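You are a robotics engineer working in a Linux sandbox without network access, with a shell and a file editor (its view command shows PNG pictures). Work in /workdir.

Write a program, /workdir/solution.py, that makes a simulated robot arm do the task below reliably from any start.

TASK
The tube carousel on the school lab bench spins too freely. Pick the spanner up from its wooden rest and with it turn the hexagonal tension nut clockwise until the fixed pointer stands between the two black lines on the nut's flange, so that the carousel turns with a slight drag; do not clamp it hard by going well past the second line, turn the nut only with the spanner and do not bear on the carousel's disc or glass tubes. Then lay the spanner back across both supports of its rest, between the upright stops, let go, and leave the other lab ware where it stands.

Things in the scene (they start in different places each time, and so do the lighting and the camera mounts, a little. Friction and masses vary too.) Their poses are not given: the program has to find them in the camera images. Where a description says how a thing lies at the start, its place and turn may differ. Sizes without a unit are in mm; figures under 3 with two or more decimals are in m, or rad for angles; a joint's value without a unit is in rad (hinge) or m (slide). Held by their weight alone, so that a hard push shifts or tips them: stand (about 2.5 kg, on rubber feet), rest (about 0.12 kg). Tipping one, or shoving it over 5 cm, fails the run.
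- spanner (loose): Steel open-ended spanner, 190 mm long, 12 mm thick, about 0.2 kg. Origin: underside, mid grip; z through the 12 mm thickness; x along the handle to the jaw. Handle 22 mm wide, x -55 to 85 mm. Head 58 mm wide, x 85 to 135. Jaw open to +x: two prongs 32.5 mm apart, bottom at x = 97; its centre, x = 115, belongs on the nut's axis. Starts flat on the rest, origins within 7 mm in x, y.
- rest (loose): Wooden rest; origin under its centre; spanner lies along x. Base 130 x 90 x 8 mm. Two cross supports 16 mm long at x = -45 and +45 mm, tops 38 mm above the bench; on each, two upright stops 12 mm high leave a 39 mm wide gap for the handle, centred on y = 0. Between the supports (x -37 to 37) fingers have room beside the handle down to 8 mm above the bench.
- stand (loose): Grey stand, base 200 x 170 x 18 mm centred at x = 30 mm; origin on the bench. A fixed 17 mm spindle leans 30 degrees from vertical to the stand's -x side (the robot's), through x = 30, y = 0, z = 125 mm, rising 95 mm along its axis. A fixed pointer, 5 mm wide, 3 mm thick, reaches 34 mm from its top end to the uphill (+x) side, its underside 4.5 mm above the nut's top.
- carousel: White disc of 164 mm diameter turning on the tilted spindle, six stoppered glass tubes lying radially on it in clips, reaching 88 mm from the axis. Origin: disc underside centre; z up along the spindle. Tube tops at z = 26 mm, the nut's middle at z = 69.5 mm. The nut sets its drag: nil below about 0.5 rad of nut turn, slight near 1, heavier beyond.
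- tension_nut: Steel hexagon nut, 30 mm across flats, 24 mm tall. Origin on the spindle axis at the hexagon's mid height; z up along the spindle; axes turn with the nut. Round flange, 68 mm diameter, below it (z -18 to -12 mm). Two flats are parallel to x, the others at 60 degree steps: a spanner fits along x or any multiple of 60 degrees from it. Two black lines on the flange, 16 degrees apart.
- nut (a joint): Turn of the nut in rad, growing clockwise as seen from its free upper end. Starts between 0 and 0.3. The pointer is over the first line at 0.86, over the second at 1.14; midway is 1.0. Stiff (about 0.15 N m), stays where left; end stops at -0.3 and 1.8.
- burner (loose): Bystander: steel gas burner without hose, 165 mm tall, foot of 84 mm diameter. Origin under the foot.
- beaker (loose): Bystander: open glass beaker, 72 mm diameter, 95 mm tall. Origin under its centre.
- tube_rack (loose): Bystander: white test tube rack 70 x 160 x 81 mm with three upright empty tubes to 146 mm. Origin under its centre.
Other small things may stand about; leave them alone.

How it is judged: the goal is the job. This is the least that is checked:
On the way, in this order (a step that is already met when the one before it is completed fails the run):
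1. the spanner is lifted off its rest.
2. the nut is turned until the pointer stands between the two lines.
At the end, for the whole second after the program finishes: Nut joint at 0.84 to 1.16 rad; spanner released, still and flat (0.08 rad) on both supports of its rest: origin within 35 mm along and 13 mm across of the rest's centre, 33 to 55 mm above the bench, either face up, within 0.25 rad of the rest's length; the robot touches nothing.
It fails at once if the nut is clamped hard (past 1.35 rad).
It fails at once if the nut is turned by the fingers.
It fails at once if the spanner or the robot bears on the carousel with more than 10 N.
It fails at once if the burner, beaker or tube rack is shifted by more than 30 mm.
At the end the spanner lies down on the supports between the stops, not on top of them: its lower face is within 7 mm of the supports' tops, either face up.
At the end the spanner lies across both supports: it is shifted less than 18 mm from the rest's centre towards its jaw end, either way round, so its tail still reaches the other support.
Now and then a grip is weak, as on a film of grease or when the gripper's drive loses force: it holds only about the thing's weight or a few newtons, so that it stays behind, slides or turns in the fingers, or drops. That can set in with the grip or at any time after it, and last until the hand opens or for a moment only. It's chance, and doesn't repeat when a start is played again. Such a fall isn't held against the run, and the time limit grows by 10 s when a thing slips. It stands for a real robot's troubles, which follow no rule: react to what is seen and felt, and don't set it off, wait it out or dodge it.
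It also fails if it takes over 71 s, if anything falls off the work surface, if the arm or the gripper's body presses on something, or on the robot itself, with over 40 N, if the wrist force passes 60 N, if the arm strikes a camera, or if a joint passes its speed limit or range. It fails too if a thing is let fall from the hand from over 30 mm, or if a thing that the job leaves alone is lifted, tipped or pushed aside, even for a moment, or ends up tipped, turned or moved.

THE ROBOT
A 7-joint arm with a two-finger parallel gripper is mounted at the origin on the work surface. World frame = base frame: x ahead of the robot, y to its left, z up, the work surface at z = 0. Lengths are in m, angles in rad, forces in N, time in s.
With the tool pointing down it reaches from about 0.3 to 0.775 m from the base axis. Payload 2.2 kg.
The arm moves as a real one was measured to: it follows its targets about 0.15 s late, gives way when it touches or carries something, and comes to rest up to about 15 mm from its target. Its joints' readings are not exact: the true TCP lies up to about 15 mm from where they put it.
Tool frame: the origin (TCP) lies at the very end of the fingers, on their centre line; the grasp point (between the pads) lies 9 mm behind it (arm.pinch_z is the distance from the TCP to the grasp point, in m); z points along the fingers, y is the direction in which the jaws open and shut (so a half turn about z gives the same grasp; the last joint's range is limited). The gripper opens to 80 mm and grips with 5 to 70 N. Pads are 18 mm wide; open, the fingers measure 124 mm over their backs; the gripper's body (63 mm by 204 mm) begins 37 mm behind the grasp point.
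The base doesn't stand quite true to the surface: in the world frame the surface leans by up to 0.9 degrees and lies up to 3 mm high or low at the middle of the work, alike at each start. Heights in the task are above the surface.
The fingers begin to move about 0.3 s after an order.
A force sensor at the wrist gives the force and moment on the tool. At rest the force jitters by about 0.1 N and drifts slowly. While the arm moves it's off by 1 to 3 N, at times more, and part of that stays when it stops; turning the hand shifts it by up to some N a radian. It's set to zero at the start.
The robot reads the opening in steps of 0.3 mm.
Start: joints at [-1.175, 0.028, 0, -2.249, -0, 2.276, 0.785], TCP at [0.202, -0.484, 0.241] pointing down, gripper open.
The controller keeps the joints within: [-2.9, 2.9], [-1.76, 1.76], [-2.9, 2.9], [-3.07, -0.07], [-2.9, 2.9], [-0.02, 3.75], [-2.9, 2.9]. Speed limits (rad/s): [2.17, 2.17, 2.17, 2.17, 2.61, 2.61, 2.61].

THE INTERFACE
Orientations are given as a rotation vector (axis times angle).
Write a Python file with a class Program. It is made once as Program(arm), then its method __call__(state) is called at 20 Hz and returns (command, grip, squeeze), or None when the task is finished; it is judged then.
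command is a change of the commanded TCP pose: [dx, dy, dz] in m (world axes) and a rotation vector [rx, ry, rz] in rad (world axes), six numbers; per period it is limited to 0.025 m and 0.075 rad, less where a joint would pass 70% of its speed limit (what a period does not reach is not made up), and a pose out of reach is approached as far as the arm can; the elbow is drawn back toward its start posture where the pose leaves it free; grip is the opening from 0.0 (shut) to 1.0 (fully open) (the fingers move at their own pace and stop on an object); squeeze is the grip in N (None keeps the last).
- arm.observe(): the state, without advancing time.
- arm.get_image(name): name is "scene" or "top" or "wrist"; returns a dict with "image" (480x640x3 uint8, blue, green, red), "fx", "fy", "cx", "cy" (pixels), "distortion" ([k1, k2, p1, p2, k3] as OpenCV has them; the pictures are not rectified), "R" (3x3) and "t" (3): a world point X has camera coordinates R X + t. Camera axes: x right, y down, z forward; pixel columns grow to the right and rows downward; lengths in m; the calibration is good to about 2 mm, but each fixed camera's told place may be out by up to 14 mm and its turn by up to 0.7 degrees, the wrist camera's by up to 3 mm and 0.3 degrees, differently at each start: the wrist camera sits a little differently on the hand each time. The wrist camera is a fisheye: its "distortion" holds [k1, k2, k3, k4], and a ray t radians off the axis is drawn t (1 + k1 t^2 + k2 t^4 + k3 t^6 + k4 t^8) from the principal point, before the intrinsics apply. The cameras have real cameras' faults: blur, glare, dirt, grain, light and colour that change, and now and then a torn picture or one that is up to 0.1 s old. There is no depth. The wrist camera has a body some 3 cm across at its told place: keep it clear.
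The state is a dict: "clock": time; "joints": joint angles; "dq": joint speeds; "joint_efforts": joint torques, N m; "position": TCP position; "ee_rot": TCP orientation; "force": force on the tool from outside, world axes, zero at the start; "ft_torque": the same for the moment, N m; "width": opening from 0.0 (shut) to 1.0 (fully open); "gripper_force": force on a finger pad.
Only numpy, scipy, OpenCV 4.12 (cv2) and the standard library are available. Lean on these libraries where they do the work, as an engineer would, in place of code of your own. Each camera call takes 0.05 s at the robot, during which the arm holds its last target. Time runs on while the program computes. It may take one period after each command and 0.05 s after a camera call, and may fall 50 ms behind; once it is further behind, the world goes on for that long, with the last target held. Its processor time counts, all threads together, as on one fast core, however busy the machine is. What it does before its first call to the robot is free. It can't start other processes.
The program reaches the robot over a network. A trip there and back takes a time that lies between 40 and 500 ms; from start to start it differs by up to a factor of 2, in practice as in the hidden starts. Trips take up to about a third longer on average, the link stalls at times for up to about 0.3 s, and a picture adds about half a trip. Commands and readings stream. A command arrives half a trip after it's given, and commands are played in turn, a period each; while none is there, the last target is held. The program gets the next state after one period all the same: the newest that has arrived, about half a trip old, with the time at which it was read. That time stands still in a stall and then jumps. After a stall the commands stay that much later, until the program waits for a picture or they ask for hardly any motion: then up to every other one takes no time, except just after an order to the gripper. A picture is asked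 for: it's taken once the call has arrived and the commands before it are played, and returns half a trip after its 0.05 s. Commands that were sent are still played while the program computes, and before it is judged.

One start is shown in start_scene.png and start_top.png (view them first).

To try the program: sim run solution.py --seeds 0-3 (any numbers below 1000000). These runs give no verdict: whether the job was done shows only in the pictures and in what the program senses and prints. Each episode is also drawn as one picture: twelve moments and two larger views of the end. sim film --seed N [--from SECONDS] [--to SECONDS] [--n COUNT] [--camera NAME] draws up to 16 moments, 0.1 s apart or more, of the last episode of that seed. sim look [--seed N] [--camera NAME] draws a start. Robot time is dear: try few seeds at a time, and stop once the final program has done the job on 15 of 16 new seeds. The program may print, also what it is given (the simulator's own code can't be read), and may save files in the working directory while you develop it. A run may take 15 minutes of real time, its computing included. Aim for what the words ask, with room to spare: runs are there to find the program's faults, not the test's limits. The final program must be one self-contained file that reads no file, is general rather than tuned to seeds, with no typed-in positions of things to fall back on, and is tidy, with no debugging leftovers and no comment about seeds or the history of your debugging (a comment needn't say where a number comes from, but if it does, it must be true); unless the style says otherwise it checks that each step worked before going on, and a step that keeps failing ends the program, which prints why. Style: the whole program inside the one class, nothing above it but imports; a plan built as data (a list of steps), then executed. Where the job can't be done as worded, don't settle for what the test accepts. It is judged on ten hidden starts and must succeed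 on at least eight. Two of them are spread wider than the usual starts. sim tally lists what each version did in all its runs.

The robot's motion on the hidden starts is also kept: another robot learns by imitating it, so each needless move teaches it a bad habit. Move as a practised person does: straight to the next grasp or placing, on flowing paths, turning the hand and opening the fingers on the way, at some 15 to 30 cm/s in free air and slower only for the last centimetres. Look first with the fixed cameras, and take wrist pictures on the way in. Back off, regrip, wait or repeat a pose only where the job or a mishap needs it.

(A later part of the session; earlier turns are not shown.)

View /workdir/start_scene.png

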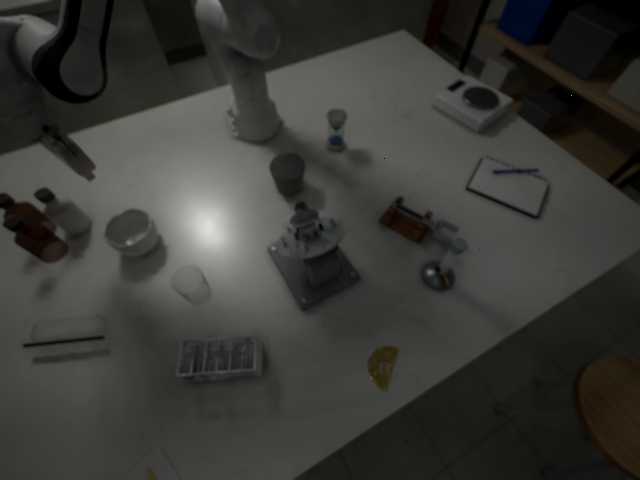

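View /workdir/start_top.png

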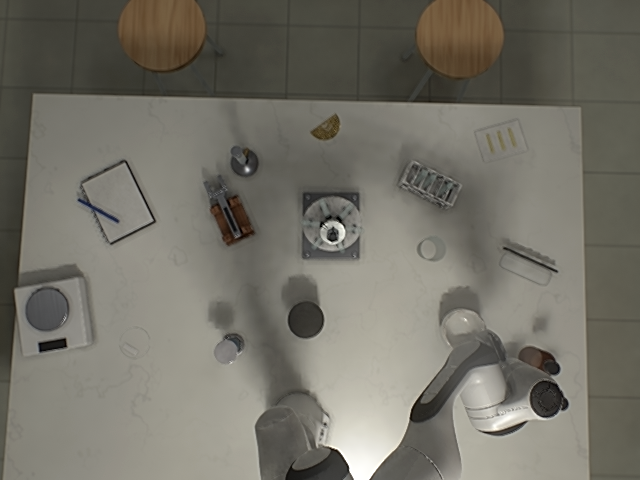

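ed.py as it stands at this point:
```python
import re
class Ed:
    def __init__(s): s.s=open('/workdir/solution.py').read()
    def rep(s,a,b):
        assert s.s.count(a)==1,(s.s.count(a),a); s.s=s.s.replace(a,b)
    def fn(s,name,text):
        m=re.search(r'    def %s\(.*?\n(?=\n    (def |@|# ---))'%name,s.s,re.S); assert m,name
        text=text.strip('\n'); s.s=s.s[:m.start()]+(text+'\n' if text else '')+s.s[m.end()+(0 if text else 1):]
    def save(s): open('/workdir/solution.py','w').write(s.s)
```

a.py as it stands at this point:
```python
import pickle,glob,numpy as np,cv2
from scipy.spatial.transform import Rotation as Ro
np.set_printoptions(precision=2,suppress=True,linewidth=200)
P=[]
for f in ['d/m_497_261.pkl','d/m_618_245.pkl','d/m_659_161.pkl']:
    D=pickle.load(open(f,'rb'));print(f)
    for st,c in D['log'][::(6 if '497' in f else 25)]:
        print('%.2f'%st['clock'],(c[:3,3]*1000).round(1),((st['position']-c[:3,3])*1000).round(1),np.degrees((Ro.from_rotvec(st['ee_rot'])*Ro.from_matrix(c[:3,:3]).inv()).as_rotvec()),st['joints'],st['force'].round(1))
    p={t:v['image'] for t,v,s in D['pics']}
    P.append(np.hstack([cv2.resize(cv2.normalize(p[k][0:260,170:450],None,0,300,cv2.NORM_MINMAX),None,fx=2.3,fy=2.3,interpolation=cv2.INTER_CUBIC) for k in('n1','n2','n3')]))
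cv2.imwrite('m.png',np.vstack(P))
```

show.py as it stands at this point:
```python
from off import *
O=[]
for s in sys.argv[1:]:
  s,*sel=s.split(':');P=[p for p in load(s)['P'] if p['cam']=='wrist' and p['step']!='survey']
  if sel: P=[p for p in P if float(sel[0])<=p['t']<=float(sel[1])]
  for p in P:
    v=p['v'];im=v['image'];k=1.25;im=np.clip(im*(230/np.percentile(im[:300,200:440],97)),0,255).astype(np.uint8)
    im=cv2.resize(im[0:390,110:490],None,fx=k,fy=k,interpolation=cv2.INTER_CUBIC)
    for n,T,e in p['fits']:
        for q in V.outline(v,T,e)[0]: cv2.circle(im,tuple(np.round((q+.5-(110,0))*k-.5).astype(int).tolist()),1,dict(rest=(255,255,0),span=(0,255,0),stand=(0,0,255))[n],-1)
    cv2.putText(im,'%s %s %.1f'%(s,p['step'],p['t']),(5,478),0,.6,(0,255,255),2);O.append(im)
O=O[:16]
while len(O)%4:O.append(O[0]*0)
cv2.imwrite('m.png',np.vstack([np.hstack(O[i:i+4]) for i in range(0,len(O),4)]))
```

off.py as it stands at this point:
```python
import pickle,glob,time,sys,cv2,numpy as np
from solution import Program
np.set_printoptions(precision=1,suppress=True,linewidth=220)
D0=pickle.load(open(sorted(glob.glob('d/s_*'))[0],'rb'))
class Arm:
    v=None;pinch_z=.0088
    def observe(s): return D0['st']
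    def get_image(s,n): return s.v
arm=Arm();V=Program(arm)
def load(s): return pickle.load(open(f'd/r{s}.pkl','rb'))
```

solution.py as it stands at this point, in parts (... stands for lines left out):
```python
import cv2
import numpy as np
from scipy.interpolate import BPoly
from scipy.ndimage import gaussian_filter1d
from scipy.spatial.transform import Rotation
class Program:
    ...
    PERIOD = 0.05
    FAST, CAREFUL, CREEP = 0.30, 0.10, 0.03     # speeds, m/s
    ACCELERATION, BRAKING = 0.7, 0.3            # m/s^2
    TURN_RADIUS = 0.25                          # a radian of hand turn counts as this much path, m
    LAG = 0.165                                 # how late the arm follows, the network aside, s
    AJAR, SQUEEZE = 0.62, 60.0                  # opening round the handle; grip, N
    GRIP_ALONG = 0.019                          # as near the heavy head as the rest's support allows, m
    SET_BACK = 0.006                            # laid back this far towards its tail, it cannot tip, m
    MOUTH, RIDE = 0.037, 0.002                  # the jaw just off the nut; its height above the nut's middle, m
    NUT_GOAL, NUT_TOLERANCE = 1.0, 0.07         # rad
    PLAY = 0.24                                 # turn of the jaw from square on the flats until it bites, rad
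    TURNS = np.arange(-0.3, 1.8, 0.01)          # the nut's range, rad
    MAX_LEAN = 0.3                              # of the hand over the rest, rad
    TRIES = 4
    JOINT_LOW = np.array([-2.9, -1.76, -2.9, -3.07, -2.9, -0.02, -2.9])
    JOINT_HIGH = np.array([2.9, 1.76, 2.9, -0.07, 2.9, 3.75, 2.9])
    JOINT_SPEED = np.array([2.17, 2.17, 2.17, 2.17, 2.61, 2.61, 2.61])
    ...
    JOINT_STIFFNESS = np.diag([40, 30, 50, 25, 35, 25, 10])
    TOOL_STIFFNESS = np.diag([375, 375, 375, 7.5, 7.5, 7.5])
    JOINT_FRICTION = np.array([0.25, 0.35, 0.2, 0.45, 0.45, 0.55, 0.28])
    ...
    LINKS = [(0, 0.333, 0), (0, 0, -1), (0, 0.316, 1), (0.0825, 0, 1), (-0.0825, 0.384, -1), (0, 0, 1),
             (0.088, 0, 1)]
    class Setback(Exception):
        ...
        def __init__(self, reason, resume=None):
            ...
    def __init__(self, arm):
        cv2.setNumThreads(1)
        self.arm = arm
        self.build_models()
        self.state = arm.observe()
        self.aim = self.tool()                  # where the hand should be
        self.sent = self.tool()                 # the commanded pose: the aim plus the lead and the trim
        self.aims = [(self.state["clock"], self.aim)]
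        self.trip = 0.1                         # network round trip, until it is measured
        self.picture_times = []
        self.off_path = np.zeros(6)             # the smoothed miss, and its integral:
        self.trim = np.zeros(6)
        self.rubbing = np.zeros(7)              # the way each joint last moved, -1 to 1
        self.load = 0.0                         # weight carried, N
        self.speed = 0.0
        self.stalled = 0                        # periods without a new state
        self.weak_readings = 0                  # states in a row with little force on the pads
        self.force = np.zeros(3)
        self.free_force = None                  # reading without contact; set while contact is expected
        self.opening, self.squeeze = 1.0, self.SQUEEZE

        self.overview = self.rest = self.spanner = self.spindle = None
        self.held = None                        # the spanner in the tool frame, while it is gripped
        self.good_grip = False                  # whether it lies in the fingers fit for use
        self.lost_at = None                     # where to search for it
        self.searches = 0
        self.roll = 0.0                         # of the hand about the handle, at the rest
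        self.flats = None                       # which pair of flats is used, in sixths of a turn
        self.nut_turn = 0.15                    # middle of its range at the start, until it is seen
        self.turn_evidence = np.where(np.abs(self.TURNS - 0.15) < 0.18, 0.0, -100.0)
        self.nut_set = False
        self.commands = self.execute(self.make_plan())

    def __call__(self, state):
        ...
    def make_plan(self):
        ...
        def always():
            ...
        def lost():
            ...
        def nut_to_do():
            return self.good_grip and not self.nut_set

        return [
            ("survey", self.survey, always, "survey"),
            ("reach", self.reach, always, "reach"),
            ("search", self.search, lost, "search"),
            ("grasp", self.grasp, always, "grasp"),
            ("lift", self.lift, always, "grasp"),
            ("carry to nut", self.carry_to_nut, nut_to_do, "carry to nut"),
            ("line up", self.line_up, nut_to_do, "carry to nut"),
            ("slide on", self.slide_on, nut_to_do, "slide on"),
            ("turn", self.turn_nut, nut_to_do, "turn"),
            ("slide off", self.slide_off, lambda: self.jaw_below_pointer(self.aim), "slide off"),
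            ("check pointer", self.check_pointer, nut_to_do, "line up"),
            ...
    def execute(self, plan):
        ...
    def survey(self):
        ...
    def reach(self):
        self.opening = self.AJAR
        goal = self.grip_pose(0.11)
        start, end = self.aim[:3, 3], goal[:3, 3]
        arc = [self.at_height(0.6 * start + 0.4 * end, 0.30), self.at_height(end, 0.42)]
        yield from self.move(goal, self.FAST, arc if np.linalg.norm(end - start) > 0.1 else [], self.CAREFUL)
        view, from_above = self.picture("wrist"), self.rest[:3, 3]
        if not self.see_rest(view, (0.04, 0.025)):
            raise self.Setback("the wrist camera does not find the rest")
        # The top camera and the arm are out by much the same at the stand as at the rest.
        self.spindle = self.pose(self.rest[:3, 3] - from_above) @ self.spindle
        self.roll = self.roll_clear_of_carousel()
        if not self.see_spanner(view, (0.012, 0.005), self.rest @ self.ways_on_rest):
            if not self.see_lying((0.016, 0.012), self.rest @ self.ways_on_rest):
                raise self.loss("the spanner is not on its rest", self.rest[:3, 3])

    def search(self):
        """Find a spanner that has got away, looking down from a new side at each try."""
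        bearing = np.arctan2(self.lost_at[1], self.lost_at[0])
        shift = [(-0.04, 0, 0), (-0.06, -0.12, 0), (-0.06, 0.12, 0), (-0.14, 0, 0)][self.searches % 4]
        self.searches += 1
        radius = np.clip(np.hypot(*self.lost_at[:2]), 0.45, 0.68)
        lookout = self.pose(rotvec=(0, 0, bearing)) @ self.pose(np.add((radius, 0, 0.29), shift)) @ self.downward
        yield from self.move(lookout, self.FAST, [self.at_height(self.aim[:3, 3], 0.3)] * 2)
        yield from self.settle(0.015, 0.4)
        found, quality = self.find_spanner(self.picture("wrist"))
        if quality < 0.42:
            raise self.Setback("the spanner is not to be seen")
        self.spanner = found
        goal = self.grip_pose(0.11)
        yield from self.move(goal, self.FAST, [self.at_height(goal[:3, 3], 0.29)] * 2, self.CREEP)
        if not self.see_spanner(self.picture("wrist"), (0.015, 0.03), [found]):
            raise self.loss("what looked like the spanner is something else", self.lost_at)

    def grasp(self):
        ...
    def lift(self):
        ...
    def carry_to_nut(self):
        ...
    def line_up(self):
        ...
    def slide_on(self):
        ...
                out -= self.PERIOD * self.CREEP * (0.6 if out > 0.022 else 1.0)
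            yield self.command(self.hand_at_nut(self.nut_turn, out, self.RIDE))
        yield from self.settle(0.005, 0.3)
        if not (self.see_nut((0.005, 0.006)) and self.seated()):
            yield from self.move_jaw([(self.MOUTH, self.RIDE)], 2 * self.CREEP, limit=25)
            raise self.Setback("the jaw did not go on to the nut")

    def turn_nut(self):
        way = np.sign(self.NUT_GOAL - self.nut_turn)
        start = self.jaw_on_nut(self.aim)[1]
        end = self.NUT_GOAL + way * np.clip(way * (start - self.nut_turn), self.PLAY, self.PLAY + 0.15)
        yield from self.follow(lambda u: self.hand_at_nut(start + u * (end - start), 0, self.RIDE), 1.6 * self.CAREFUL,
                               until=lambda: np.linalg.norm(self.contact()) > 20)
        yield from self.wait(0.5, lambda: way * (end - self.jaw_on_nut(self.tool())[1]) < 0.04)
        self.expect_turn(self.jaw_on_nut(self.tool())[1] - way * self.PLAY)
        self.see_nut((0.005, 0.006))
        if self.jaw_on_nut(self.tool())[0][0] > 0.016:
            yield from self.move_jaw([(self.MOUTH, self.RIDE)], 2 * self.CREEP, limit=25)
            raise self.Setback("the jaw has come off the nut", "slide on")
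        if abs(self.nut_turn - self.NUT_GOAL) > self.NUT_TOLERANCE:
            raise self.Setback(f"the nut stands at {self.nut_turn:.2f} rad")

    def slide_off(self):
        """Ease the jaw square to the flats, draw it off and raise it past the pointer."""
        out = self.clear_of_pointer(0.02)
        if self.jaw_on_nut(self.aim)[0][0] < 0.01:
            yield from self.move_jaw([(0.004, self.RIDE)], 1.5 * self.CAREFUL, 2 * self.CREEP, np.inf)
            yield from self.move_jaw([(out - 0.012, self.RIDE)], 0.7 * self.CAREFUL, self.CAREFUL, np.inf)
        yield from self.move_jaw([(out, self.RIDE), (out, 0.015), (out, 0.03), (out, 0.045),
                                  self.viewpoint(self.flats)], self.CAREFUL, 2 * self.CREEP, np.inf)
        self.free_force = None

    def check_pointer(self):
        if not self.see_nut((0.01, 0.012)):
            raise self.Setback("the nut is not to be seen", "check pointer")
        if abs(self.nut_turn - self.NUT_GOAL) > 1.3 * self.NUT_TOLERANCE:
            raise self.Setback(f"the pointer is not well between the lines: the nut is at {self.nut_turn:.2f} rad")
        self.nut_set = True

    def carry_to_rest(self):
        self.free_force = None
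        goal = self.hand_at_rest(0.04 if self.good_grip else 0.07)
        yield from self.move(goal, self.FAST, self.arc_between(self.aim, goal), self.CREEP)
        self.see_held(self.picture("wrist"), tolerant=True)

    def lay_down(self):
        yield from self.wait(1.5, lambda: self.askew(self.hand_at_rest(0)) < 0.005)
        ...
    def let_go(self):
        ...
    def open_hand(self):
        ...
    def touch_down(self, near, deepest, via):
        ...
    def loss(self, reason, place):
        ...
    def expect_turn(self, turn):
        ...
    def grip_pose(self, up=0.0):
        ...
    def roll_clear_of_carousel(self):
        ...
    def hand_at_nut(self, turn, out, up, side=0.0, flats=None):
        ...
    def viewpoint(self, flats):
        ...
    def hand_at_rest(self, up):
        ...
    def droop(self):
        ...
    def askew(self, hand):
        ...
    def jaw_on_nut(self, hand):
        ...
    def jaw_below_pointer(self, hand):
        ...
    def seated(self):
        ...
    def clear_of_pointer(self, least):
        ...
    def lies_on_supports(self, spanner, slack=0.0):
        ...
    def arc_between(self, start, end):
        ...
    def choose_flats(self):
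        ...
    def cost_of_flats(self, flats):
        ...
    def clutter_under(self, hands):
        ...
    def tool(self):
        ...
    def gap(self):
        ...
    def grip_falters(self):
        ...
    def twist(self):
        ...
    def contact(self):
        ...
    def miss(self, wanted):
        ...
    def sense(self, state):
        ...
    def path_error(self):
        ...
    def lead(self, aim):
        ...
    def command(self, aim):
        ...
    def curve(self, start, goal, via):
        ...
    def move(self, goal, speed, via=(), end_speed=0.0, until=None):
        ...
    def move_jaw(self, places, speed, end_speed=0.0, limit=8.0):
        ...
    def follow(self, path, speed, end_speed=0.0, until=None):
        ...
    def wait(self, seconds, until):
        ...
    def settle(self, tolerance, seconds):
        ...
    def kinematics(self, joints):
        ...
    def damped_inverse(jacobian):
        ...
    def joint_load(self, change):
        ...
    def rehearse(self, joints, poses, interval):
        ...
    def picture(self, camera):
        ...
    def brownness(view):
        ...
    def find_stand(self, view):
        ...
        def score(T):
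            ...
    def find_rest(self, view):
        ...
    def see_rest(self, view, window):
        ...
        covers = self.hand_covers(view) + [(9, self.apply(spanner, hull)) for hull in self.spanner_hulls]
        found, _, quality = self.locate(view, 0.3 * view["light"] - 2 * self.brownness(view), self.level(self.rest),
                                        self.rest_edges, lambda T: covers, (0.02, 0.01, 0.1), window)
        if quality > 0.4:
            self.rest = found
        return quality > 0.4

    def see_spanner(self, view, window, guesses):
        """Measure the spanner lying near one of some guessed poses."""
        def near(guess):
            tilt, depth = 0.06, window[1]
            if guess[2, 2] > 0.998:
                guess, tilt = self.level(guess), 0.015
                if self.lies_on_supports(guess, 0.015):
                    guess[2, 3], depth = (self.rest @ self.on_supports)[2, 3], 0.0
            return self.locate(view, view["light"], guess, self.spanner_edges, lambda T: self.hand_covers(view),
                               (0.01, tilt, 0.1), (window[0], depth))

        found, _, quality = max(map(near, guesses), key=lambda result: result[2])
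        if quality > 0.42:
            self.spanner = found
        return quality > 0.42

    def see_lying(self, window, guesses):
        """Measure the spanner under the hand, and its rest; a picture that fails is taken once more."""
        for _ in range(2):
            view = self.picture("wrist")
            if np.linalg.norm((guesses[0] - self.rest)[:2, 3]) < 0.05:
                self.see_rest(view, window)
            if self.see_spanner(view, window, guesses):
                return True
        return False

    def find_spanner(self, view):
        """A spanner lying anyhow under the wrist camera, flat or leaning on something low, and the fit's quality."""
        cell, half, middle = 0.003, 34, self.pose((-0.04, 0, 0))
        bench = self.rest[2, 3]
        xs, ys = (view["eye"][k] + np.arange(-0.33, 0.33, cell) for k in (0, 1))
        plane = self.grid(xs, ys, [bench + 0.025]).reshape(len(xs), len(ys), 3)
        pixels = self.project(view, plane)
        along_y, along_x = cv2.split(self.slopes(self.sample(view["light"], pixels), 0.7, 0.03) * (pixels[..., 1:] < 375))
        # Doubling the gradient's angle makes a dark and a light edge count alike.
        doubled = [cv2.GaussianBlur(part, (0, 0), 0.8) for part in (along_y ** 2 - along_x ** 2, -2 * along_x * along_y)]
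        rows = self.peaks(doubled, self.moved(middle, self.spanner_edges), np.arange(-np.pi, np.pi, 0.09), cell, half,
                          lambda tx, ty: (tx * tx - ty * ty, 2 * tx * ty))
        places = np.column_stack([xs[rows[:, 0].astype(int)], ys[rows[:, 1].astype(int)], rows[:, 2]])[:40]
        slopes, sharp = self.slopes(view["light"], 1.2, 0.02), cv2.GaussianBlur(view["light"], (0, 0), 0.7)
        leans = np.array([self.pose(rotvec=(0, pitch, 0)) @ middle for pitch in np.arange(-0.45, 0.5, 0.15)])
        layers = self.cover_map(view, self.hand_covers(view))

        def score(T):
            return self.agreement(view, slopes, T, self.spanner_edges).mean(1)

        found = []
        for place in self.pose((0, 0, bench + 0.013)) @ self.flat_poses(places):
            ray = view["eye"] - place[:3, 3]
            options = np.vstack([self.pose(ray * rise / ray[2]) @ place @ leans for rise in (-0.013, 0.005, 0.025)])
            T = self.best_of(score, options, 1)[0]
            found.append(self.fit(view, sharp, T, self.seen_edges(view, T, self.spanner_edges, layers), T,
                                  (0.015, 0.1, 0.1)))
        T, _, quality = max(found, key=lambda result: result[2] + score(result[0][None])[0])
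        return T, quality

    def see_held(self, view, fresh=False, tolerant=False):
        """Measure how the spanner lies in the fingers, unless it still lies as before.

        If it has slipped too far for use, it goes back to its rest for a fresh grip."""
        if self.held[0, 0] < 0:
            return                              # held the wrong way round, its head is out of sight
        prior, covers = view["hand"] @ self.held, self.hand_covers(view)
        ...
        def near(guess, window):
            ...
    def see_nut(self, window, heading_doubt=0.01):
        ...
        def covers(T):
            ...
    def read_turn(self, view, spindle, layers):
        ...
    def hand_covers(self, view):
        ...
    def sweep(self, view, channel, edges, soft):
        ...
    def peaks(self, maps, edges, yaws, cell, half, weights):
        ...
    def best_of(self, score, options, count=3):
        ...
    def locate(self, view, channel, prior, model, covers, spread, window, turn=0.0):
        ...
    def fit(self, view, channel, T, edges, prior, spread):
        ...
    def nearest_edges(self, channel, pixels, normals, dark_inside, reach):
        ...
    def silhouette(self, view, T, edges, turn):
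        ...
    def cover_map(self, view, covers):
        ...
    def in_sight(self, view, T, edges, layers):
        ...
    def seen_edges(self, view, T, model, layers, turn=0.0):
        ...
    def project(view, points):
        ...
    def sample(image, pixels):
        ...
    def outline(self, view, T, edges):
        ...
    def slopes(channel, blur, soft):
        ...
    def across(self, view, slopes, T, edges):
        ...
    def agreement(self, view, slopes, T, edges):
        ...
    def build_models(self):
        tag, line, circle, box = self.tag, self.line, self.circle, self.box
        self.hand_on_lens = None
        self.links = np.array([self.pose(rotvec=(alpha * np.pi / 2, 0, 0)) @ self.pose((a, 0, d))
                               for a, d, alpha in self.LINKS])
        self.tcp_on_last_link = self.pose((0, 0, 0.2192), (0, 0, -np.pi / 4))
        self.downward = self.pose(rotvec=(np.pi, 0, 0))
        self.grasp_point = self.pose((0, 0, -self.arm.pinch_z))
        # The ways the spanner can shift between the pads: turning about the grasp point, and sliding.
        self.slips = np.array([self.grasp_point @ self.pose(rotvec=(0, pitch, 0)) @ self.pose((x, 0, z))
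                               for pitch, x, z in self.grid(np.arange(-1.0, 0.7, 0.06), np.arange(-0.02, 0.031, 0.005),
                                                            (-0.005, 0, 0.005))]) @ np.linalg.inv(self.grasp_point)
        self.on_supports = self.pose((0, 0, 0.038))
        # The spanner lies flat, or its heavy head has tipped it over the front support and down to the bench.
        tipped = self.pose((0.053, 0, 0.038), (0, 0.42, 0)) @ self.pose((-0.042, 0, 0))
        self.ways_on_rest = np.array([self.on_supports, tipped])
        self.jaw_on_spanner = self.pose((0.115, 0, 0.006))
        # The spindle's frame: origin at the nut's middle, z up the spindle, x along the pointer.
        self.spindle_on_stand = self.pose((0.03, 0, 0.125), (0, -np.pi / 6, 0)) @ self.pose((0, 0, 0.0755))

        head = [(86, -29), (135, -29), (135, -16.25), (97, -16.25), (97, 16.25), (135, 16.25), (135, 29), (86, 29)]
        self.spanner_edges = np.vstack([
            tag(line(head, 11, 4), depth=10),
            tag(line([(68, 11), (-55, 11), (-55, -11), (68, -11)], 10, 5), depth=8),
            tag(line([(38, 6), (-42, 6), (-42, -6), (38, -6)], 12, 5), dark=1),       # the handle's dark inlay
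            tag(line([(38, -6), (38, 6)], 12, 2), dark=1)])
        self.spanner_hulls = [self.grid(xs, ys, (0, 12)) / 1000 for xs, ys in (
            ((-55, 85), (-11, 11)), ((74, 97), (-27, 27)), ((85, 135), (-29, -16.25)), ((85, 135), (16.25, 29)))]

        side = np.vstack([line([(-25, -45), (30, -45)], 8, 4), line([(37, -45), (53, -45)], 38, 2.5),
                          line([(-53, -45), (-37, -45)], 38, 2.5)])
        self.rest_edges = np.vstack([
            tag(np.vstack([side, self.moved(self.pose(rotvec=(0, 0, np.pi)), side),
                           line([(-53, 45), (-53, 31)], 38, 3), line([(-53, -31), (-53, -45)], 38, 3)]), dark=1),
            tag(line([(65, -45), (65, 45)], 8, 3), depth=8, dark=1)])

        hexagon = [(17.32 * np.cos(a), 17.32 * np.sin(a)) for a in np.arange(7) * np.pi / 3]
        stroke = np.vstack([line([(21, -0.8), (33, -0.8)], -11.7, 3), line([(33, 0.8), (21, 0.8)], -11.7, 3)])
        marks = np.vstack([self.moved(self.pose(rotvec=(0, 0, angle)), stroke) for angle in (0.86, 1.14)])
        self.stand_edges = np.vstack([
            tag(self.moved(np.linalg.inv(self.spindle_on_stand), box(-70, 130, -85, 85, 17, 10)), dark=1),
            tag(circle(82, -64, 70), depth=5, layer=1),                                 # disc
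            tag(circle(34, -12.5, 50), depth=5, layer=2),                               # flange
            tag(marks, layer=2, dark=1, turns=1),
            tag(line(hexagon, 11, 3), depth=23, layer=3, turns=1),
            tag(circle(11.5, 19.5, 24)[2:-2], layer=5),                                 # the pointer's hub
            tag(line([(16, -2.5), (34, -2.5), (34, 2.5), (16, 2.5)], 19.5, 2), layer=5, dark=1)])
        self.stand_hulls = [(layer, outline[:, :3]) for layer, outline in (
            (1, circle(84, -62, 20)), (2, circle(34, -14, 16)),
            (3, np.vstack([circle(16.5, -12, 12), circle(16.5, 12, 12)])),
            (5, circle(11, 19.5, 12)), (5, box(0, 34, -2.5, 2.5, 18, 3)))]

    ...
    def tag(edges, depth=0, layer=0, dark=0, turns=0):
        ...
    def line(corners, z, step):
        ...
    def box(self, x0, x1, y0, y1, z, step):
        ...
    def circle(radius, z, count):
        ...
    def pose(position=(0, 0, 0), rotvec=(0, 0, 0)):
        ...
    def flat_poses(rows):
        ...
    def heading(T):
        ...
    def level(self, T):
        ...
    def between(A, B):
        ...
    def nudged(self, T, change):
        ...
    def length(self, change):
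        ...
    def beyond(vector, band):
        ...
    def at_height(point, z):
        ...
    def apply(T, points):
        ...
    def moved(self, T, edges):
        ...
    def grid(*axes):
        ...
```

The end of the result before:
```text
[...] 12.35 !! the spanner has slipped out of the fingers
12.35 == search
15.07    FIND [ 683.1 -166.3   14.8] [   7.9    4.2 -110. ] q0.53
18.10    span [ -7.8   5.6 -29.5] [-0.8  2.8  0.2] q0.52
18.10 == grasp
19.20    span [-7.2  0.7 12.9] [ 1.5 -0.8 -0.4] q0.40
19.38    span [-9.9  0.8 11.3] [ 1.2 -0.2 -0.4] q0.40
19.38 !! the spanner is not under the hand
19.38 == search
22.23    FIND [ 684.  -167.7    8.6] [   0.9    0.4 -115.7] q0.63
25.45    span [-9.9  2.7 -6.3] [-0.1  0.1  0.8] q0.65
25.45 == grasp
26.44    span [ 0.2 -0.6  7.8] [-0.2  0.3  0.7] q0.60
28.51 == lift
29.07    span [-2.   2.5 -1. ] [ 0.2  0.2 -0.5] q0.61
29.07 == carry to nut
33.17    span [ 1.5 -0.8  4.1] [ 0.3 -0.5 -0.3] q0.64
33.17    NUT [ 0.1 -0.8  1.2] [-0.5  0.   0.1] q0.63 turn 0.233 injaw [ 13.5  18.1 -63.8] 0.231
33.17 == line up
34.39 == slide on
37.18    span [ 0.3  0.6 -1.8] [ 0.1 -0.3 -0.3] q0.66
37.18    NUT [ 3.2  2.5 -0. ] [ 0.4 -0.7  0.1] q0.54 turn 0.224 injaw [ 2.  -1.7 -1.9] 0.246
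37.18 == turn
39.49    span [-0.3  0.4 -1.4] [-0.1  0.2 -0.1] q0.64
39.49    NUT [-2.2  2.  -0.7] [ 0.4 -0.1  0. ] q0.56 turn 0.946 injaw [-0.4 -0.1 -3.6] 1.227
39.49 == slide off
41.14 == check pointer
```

```bash
cd /workdir && cat > a.py <<'EOF'
from ed import Ed
e=Ed()
e.fn('turn_nut','''
    def turn_nut(self):
        """The lines are hidden under the jaw, so the turn goes by the jaw's own angle."""
        lead = np.sign(self.NUT_GOAL - self.nut_turn) * self.PLAY + self.shortfall
        start, end = self.jaw_on_nut(self.aim)[1], self.NUT_GOAL + lead
        yield from self.follow(lambda u: self.hand_at_nut(start + u * (end - start), 0, self.RIDE), 1.6 * self.CAREFUL,
                               until=lambda: np.linalg.norm(self.contact()) > 20)
        yield from self.wait(0.5, lambda: abs(end - self.jaw_on_nut(self.tool())[1]) < 0.04)
        self.expect_turn(self.jaw_on_nut(self.tool())[1] - lead)
        self.see_nut((0.005, 0.006))
        centre, angle = self.jaw_on_nut(self.tool())
        if centre[0] > 0.016:
            yield from self.move_jaw([(self.MOUTH, self.RIDE)], 2 * self.CREEP, limit=25)
            raise self.Setback("the jaw has come off the nut", "slide on")
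        self.expect_turn(angle - lead)
        if abs(self.nut_turn - self.NUT_GOAL) > self.NUT_TOLERANCE:
            raise self.Setback(f"the nut stands at {self.nut_turn:.2f} rad")
''')
e.fn('check_pointer','''
    def check_pointer(self):
        expected = self.nut_turn
        if not self.see_nut((0.01, 0.012)):
            raise self.Setback("the nut is not to be seen", "check pointer")
        if abs(self.nut_turn - self.NUT_GOAL) > 1.3 * self.NUT_TOLERANCE:
            self.shortfall = np.clip(self.shortfall + expected - self.nut_turn, -0.08, 0.08)
            raise self.Setback(f"the pointer is not well between the lines: the nut is at {self.nut_turn:.2f} rad")
        self.nut_set = True
''')
e.rep('''        self.nut_set = False
''','''        self.shortfall = 0.0                    # how far the nut was seen to stay behind the jaw's angle, rad
        self.nut_set = False
''')
e.save()
EOF
python3 a.py; python3 show.py 18:12:30 16:9:18 19:12:27; python3 -c "
from off import *
p=load(18)['P'][3];v=p['v'];print((np.linalg.inv(v['hand'])@np.r_[v['eye'],1])*1000, v['hand'][:3,:3].T@v['R'][2]*100)"
```

View /workdir/m.png

```text
[  76.3   20.9  -93.3 1000. ] [-35.6   0.   93.4]
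```

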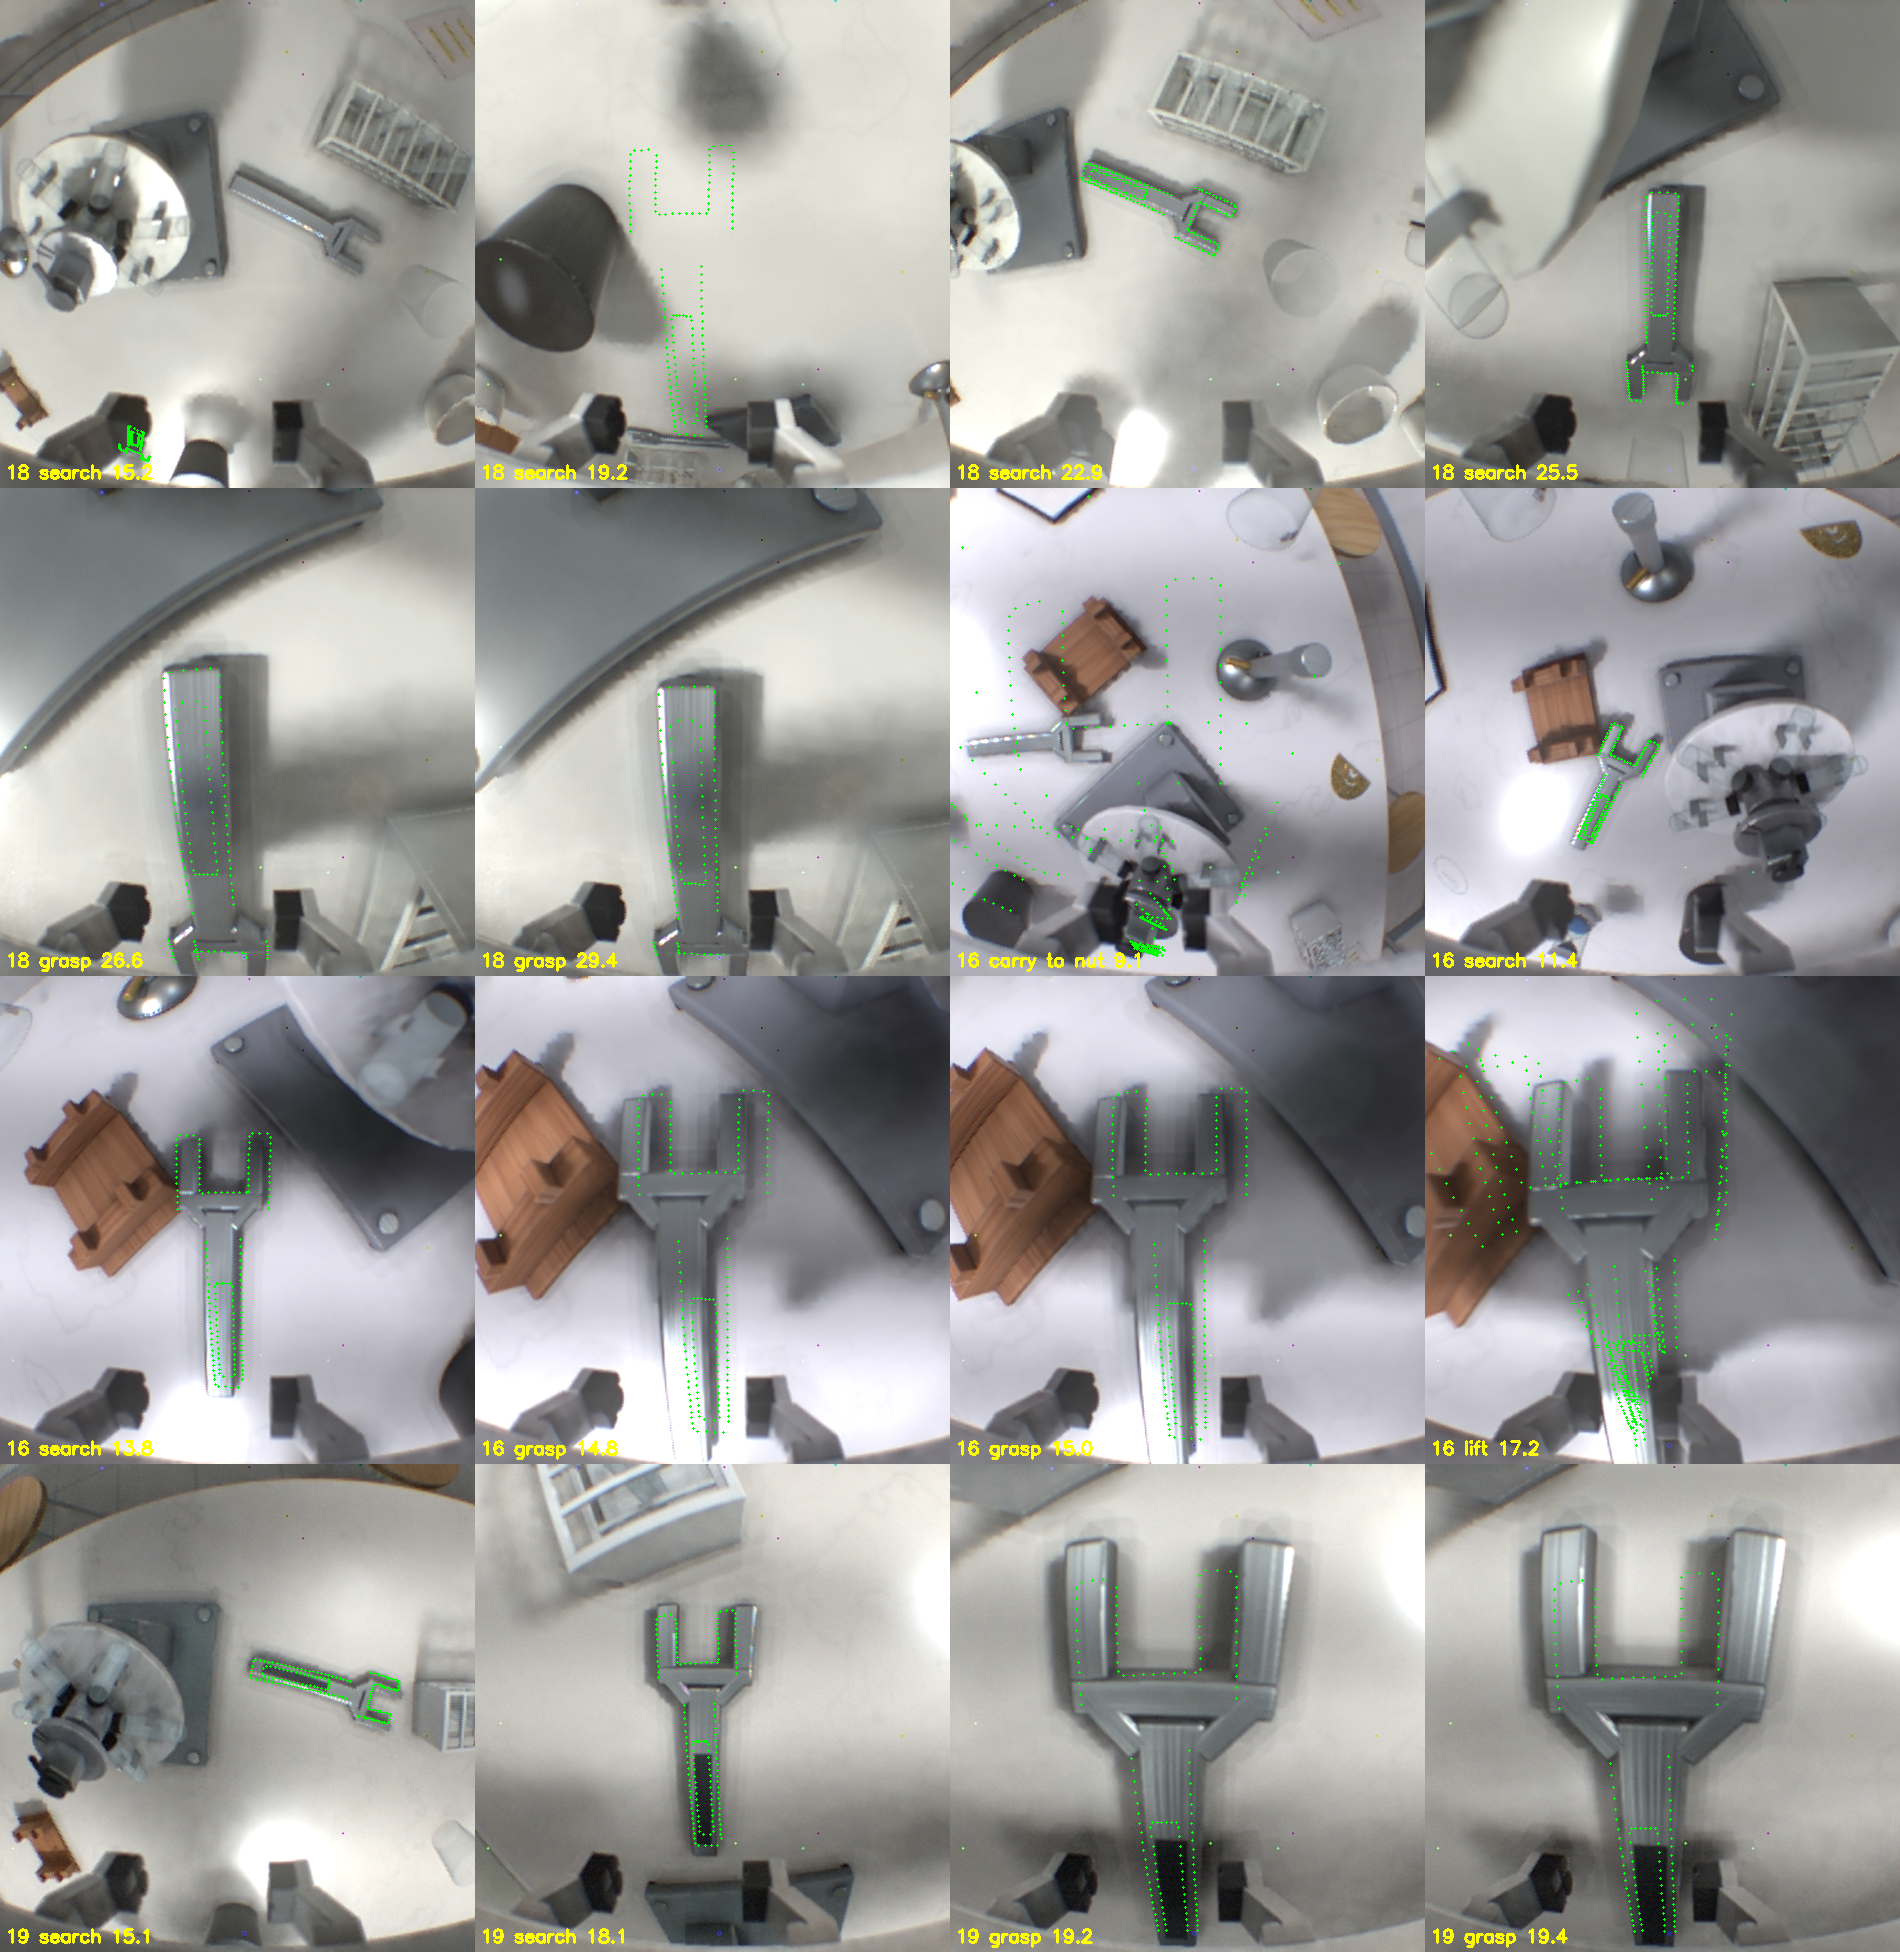

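```bash
cd /workdir && cat > a.py <<'EOF'
from ed import Ed
e=Ed()
e.rep('''        self.spanner_edges = np.vstack([
            tag(line(head, 11, 4), depth=10),
            tag(line([(68, 11), (-55, 11), (-55, -11), (68, -11)], 10, 5), depth=8),
            tag(line([(38, 6), (-42, 6), (-42, -6), (38, -6)], 12, 5), dark=1),       # the handle's dark inlay
            tag(line([(38, -6), (38, 6)], 12, 2), dark=1)])
''','''        plain = np.vstack([tag(line(head, 11, 4), depth=10),
                           tag(line([(68, 11), (-55, 11), (-55, -11), (68, -11)], 10, 5), depth=8)])
        inlay = np.vstack([line([(38, 6), (-42, 6), (-42, -6), (38, -6)], 12, 5), line([(38, -6), (38, 6)], 12, 2)])
        self.inlay = tag(inlay, dark=1)         # only one face of the handle has it
        self.faces = plain, np.vstack([plain, self.inlay])
        self.spanner_edges = self.faces[1]
''')
e.fn('find_spanner','''
    def find_spanner(self, view):
        """A spanner under the wrist camera, flat on the bench or else leaning on something low, and the
        fit's quality."""
        cell, half, middle = 0.003, 34, self.pose((-0.04, 0, 0))
        bench, model = self.rest[2, 3], self.faces[0]
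        xs, ys = (view["eye"][k] + np.arange(-0.3, 0.3, cell) for k in (0, 1))
        pixels = self.project(view, self.grid(xs, ys, [bench + 0.018]).reshape(len(xs), len(ys), 3))
        before_fingers = pixels[..., 1:] < 310
        dy, dx = cv2.split(self.slopes(self.sample(view["light"], pixels), 0.7, 0.03) * before_fingers)
        # Doubling the gradient's angle makes a dark and a light edge count alike.
        doubled = [cv2.GaussianBlur(part, (0, 0), 0.8) for part in (dy * dy - dx * dx, -2 * dx * dy)]
        rows = self.peaks(doubled, self.moved(middle, model), np.arange(-np.pi, np.pi, 0.09), cell, half,
                          lambda tx, ty: (tx * tx - ty * ty, 2 * tx * ty))
        places = np.column_stack([xs[rows[:, 0].astype(int)], ys[rows[:, 1].astype(int)], rows[:, 2]])[:20]
        slopes, sharp = self.slopes(view["light"], 1.2, 0.02), cv2.GaussianBlur(view["light"], (0, 0), 0.7)
        leans = np.array([self.pose(rotvec=(0, pitch, 0)) @ middle for pitch in np.arange(-0.45, 0.5, 0.15)])

        def score(T):
            return self.agreement(view, slopes, T, model).mean(1)

        found = []
        for place in self.pose((0, 0, bench + 0.006)) @ self.flat_poses(places):
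            ray = (view["eye"] - place[:3, 3]) / (view["eye"][2] - place[2, 3])
            flat = self.pose(-0.006 * ray) @ place @ middle[None]
            propped = np.vstack([self.pose(rise * ray) @ place @ leans for rise in (0.012, 0.032)])
            for options, tilt, doubt in ((flat, 0.01, 0.0), (propped, 0.1, 0.06)):
                T, value = self.best_of(score, options, 1)
                T, _, quality = self.fit(view, sharp, T, self.silhouette(view, T, model, 0.0), T, (0.005, tilt, 0.1))
                found.append((value + quality - doubt, T, quality))
        return max(found, key=lambda result: result[0])[1:]
''')
e.fn('see_spanner','''
    def see_spanner(self, view, window, guesses):
        """Measure the spanner lying near one of some guessed poses."""
        def near(guess):
            tilt, depth = 0.06, window[1]
            if guess[2, 2] > 0.998:
                guess, tilt = self.level(guess), 0.015
                if self.lies_on_supports(guess, 0.015):
                    guess[2, 3], depth = (self.rest @ self.on_supports)[2, 3], 0.0
                elif guess[2, 3] < self.rest[2, 3] + 0.012:
                    guess[2, 3], depth = self.rest[2, 3], 0.0
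            return self.locate(view, view["light"], guess, self.spanner_edges, lambda T: self.hand_covers(view),
                               (0.01, tilt, 0.1), (window[0], depth))

        found, _, quality = max(map(near, guesses), key=lambda result: result[2])
        if quality > 0.42:
            self.spanner = found
        return quality > 0.42

    def see_face(self, view):
        """Tell which face of the spanner is up, by whether the handle darkens where the inlay would be."""
        xs = np.linspace(-0.03, 0.03, 9)
        inside, beyond = (np.median(self.sample(view["light"], self.project(view, self.apply(self.spanner, spots))[None]))
                          for spots in (self.grid(xs, (-0.002, 0.002), [0.012]), self.grid(0.055 + xs / 3, [0], [0.012])))
        self.spanner_edges = self.faces[int(beyond - inside > 0.4)]
''')
e.rep('''        self.inlay = tag(inlay, dark=1)         # only one face of the handle has it
        self.faces = plain, np.vstack([plain, self.inlay])
''','''        self.faces = plain, np.vstack([plain, tag(inlay, dark=1)])      # one face of the handle has a dark inlay
''')
e.save()
EOF
python3 a.py; cat > t_s.py <<'EOF'
from off import *
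for s in (16,18,19,11):
  last=None
  for p in load(s)['P']:
    if p['step'] not in('search','grasp') or p['t']<(8 if s!=11 else 0): continue
    v=p['v'];v['light']=cv2.log(cv2.cvtColor(v["image"], cv2.COLOR_BGR2GRAY).astype(np.float32) + 15)
    V.rest=p['before']['rest'];V.state=p['before']['state'];t=time.time()
    d=lambda T:(lambda c:(c[:3]*1000,np.degrees(c[3:])))(V.between(np.eye(4),T))
    if v['hand'][2,3]>.25:
        last,q=V.find_spanner(v);print(s,'%.1f'%p['t'],'FIND',*d(last),'q%.2f'%q,'bench %.1f'%(V.rest[2,3]*1000),'%.2fs'%(time.time()-t));V.spanner_edges=V.faces[0]
    elif last is not None:
        o=V.locate;Q=[]
        def l(*a): r=o(*a);Q.append(round(r[2],2));return r
        V.locate=l;ok=V.see_spanner(v,(.015,.03) if p['step']=='search' else (.008,.014),[last]);V.locate=o
        if ok:
            last=V.spanner
            if p['step']=='search': V.see_face(v)
        print(s,'%.1f'%p['t'],p['step'],*d(last),Q,len(V.spanner_edges))
EOF
python3 t_s.py
```

```text
16 11.4 FIND [407.6 169.3  10.1] [  0.   -0.  -18.8] q0.68 bench 9.3 0.40s
16 13.8 search [411.7 175.6   9.7] [  0.   -0.1 -19.1] [np.float64(0.53)] 112
16 14.8 grasp [411.7 175.6   9.7] [  0.   -0.1 -19.1] [np.float64(0.42)] 112
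16 15.0 grasp [410.7 175.2  14.8] [  0.   -0.1 -18.7] [np.float64(0.49)] 112
16 24.5 grasp [410.7 175.2  14.8] [  0.   -0.1 -18.7] [np.float64(0.29)] 112
18 15.2 FIND [ 656.9 -278.5   11.4] [  -0.    -0.  -137.1] q0.68 bench 9.1 0.40s
18 19.2 search [ 667.  -273.6   11.2] [   0.4   -0.  -140. ] [np.float64(0.63)] 112
18 22.9 FIND [ 654.1 -274.9    8.8] [  -0.    -0.  -137.2] q0.61 bench 9.1 0.40s
18 25.5 search [ 662.8 -277.1   16.8] [  -0.     0.  -137.7] [np.float64(0.55)] 112
18 26.6 grasp [ 654.4 -279.2    8.6] [  -0.3   -0.  -137.5] [np.float64(0.46)] 112
18 29.4 grasp [ 656.3 -276.8   11.4] [  -0.1   -0.1 -137. ] [np.float64(0.51)] 112
18 32.3 grasp [ 656.4 -276.7   11.4] [   0.    -0.  -136.9] [np.float64(0.62)] 112
18 35.1 grasp [ 656.5 -276.5   11.5] [   0.    -0.  -136.9] [np.float64(0.62)] 112
19 15.1 FIND [ 690.3 -164.9   29.6] [   9.7    7.5 -112.7] q0.63 bench 5.8 0.40s
19 18.1 search [ 683.7 -160.2   31.9] [  11.9    6.1 -112. ] [np.float64(0.56)] 152
19 19.2 grasp [ 683.7 -160.2   31.9] [  11.9    6.1 -112. ] [np.float64(0.4)] 152
19 19.4 grasp [ 686.7 -160.7   21.1] [  10.2    3.7 -111.5] [np.float64(0.47)] 152
19 22.2 FIND [ 689.2 -169.5    7.9] [  -0.     0.  -115.4] q0.64 bench 5.8 0.41s
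19 25.4 search [ 689.2 -159.7    8.3] [   0.2    0.  -114. ] [np.float64(0.64)] 152
19 26.4 grasp [ 689.9 -160.1   10.2] [   0.1    0.4 -114.2] [np.float64(0.59)] 152
11 10.6 FIND [544.8 215.3   5. ] [ -0.    0.  162.3] q0.60 bench 5.6 0.40s
11 12.8 search [534.1 208.    4.4] [  0.    0.  162.5] [np.float64(0.43)] 112
11 13.6 grasp [534.1 208.    4.4] [  0.    0.  162.5] [np.float64(0.39)] 112
```

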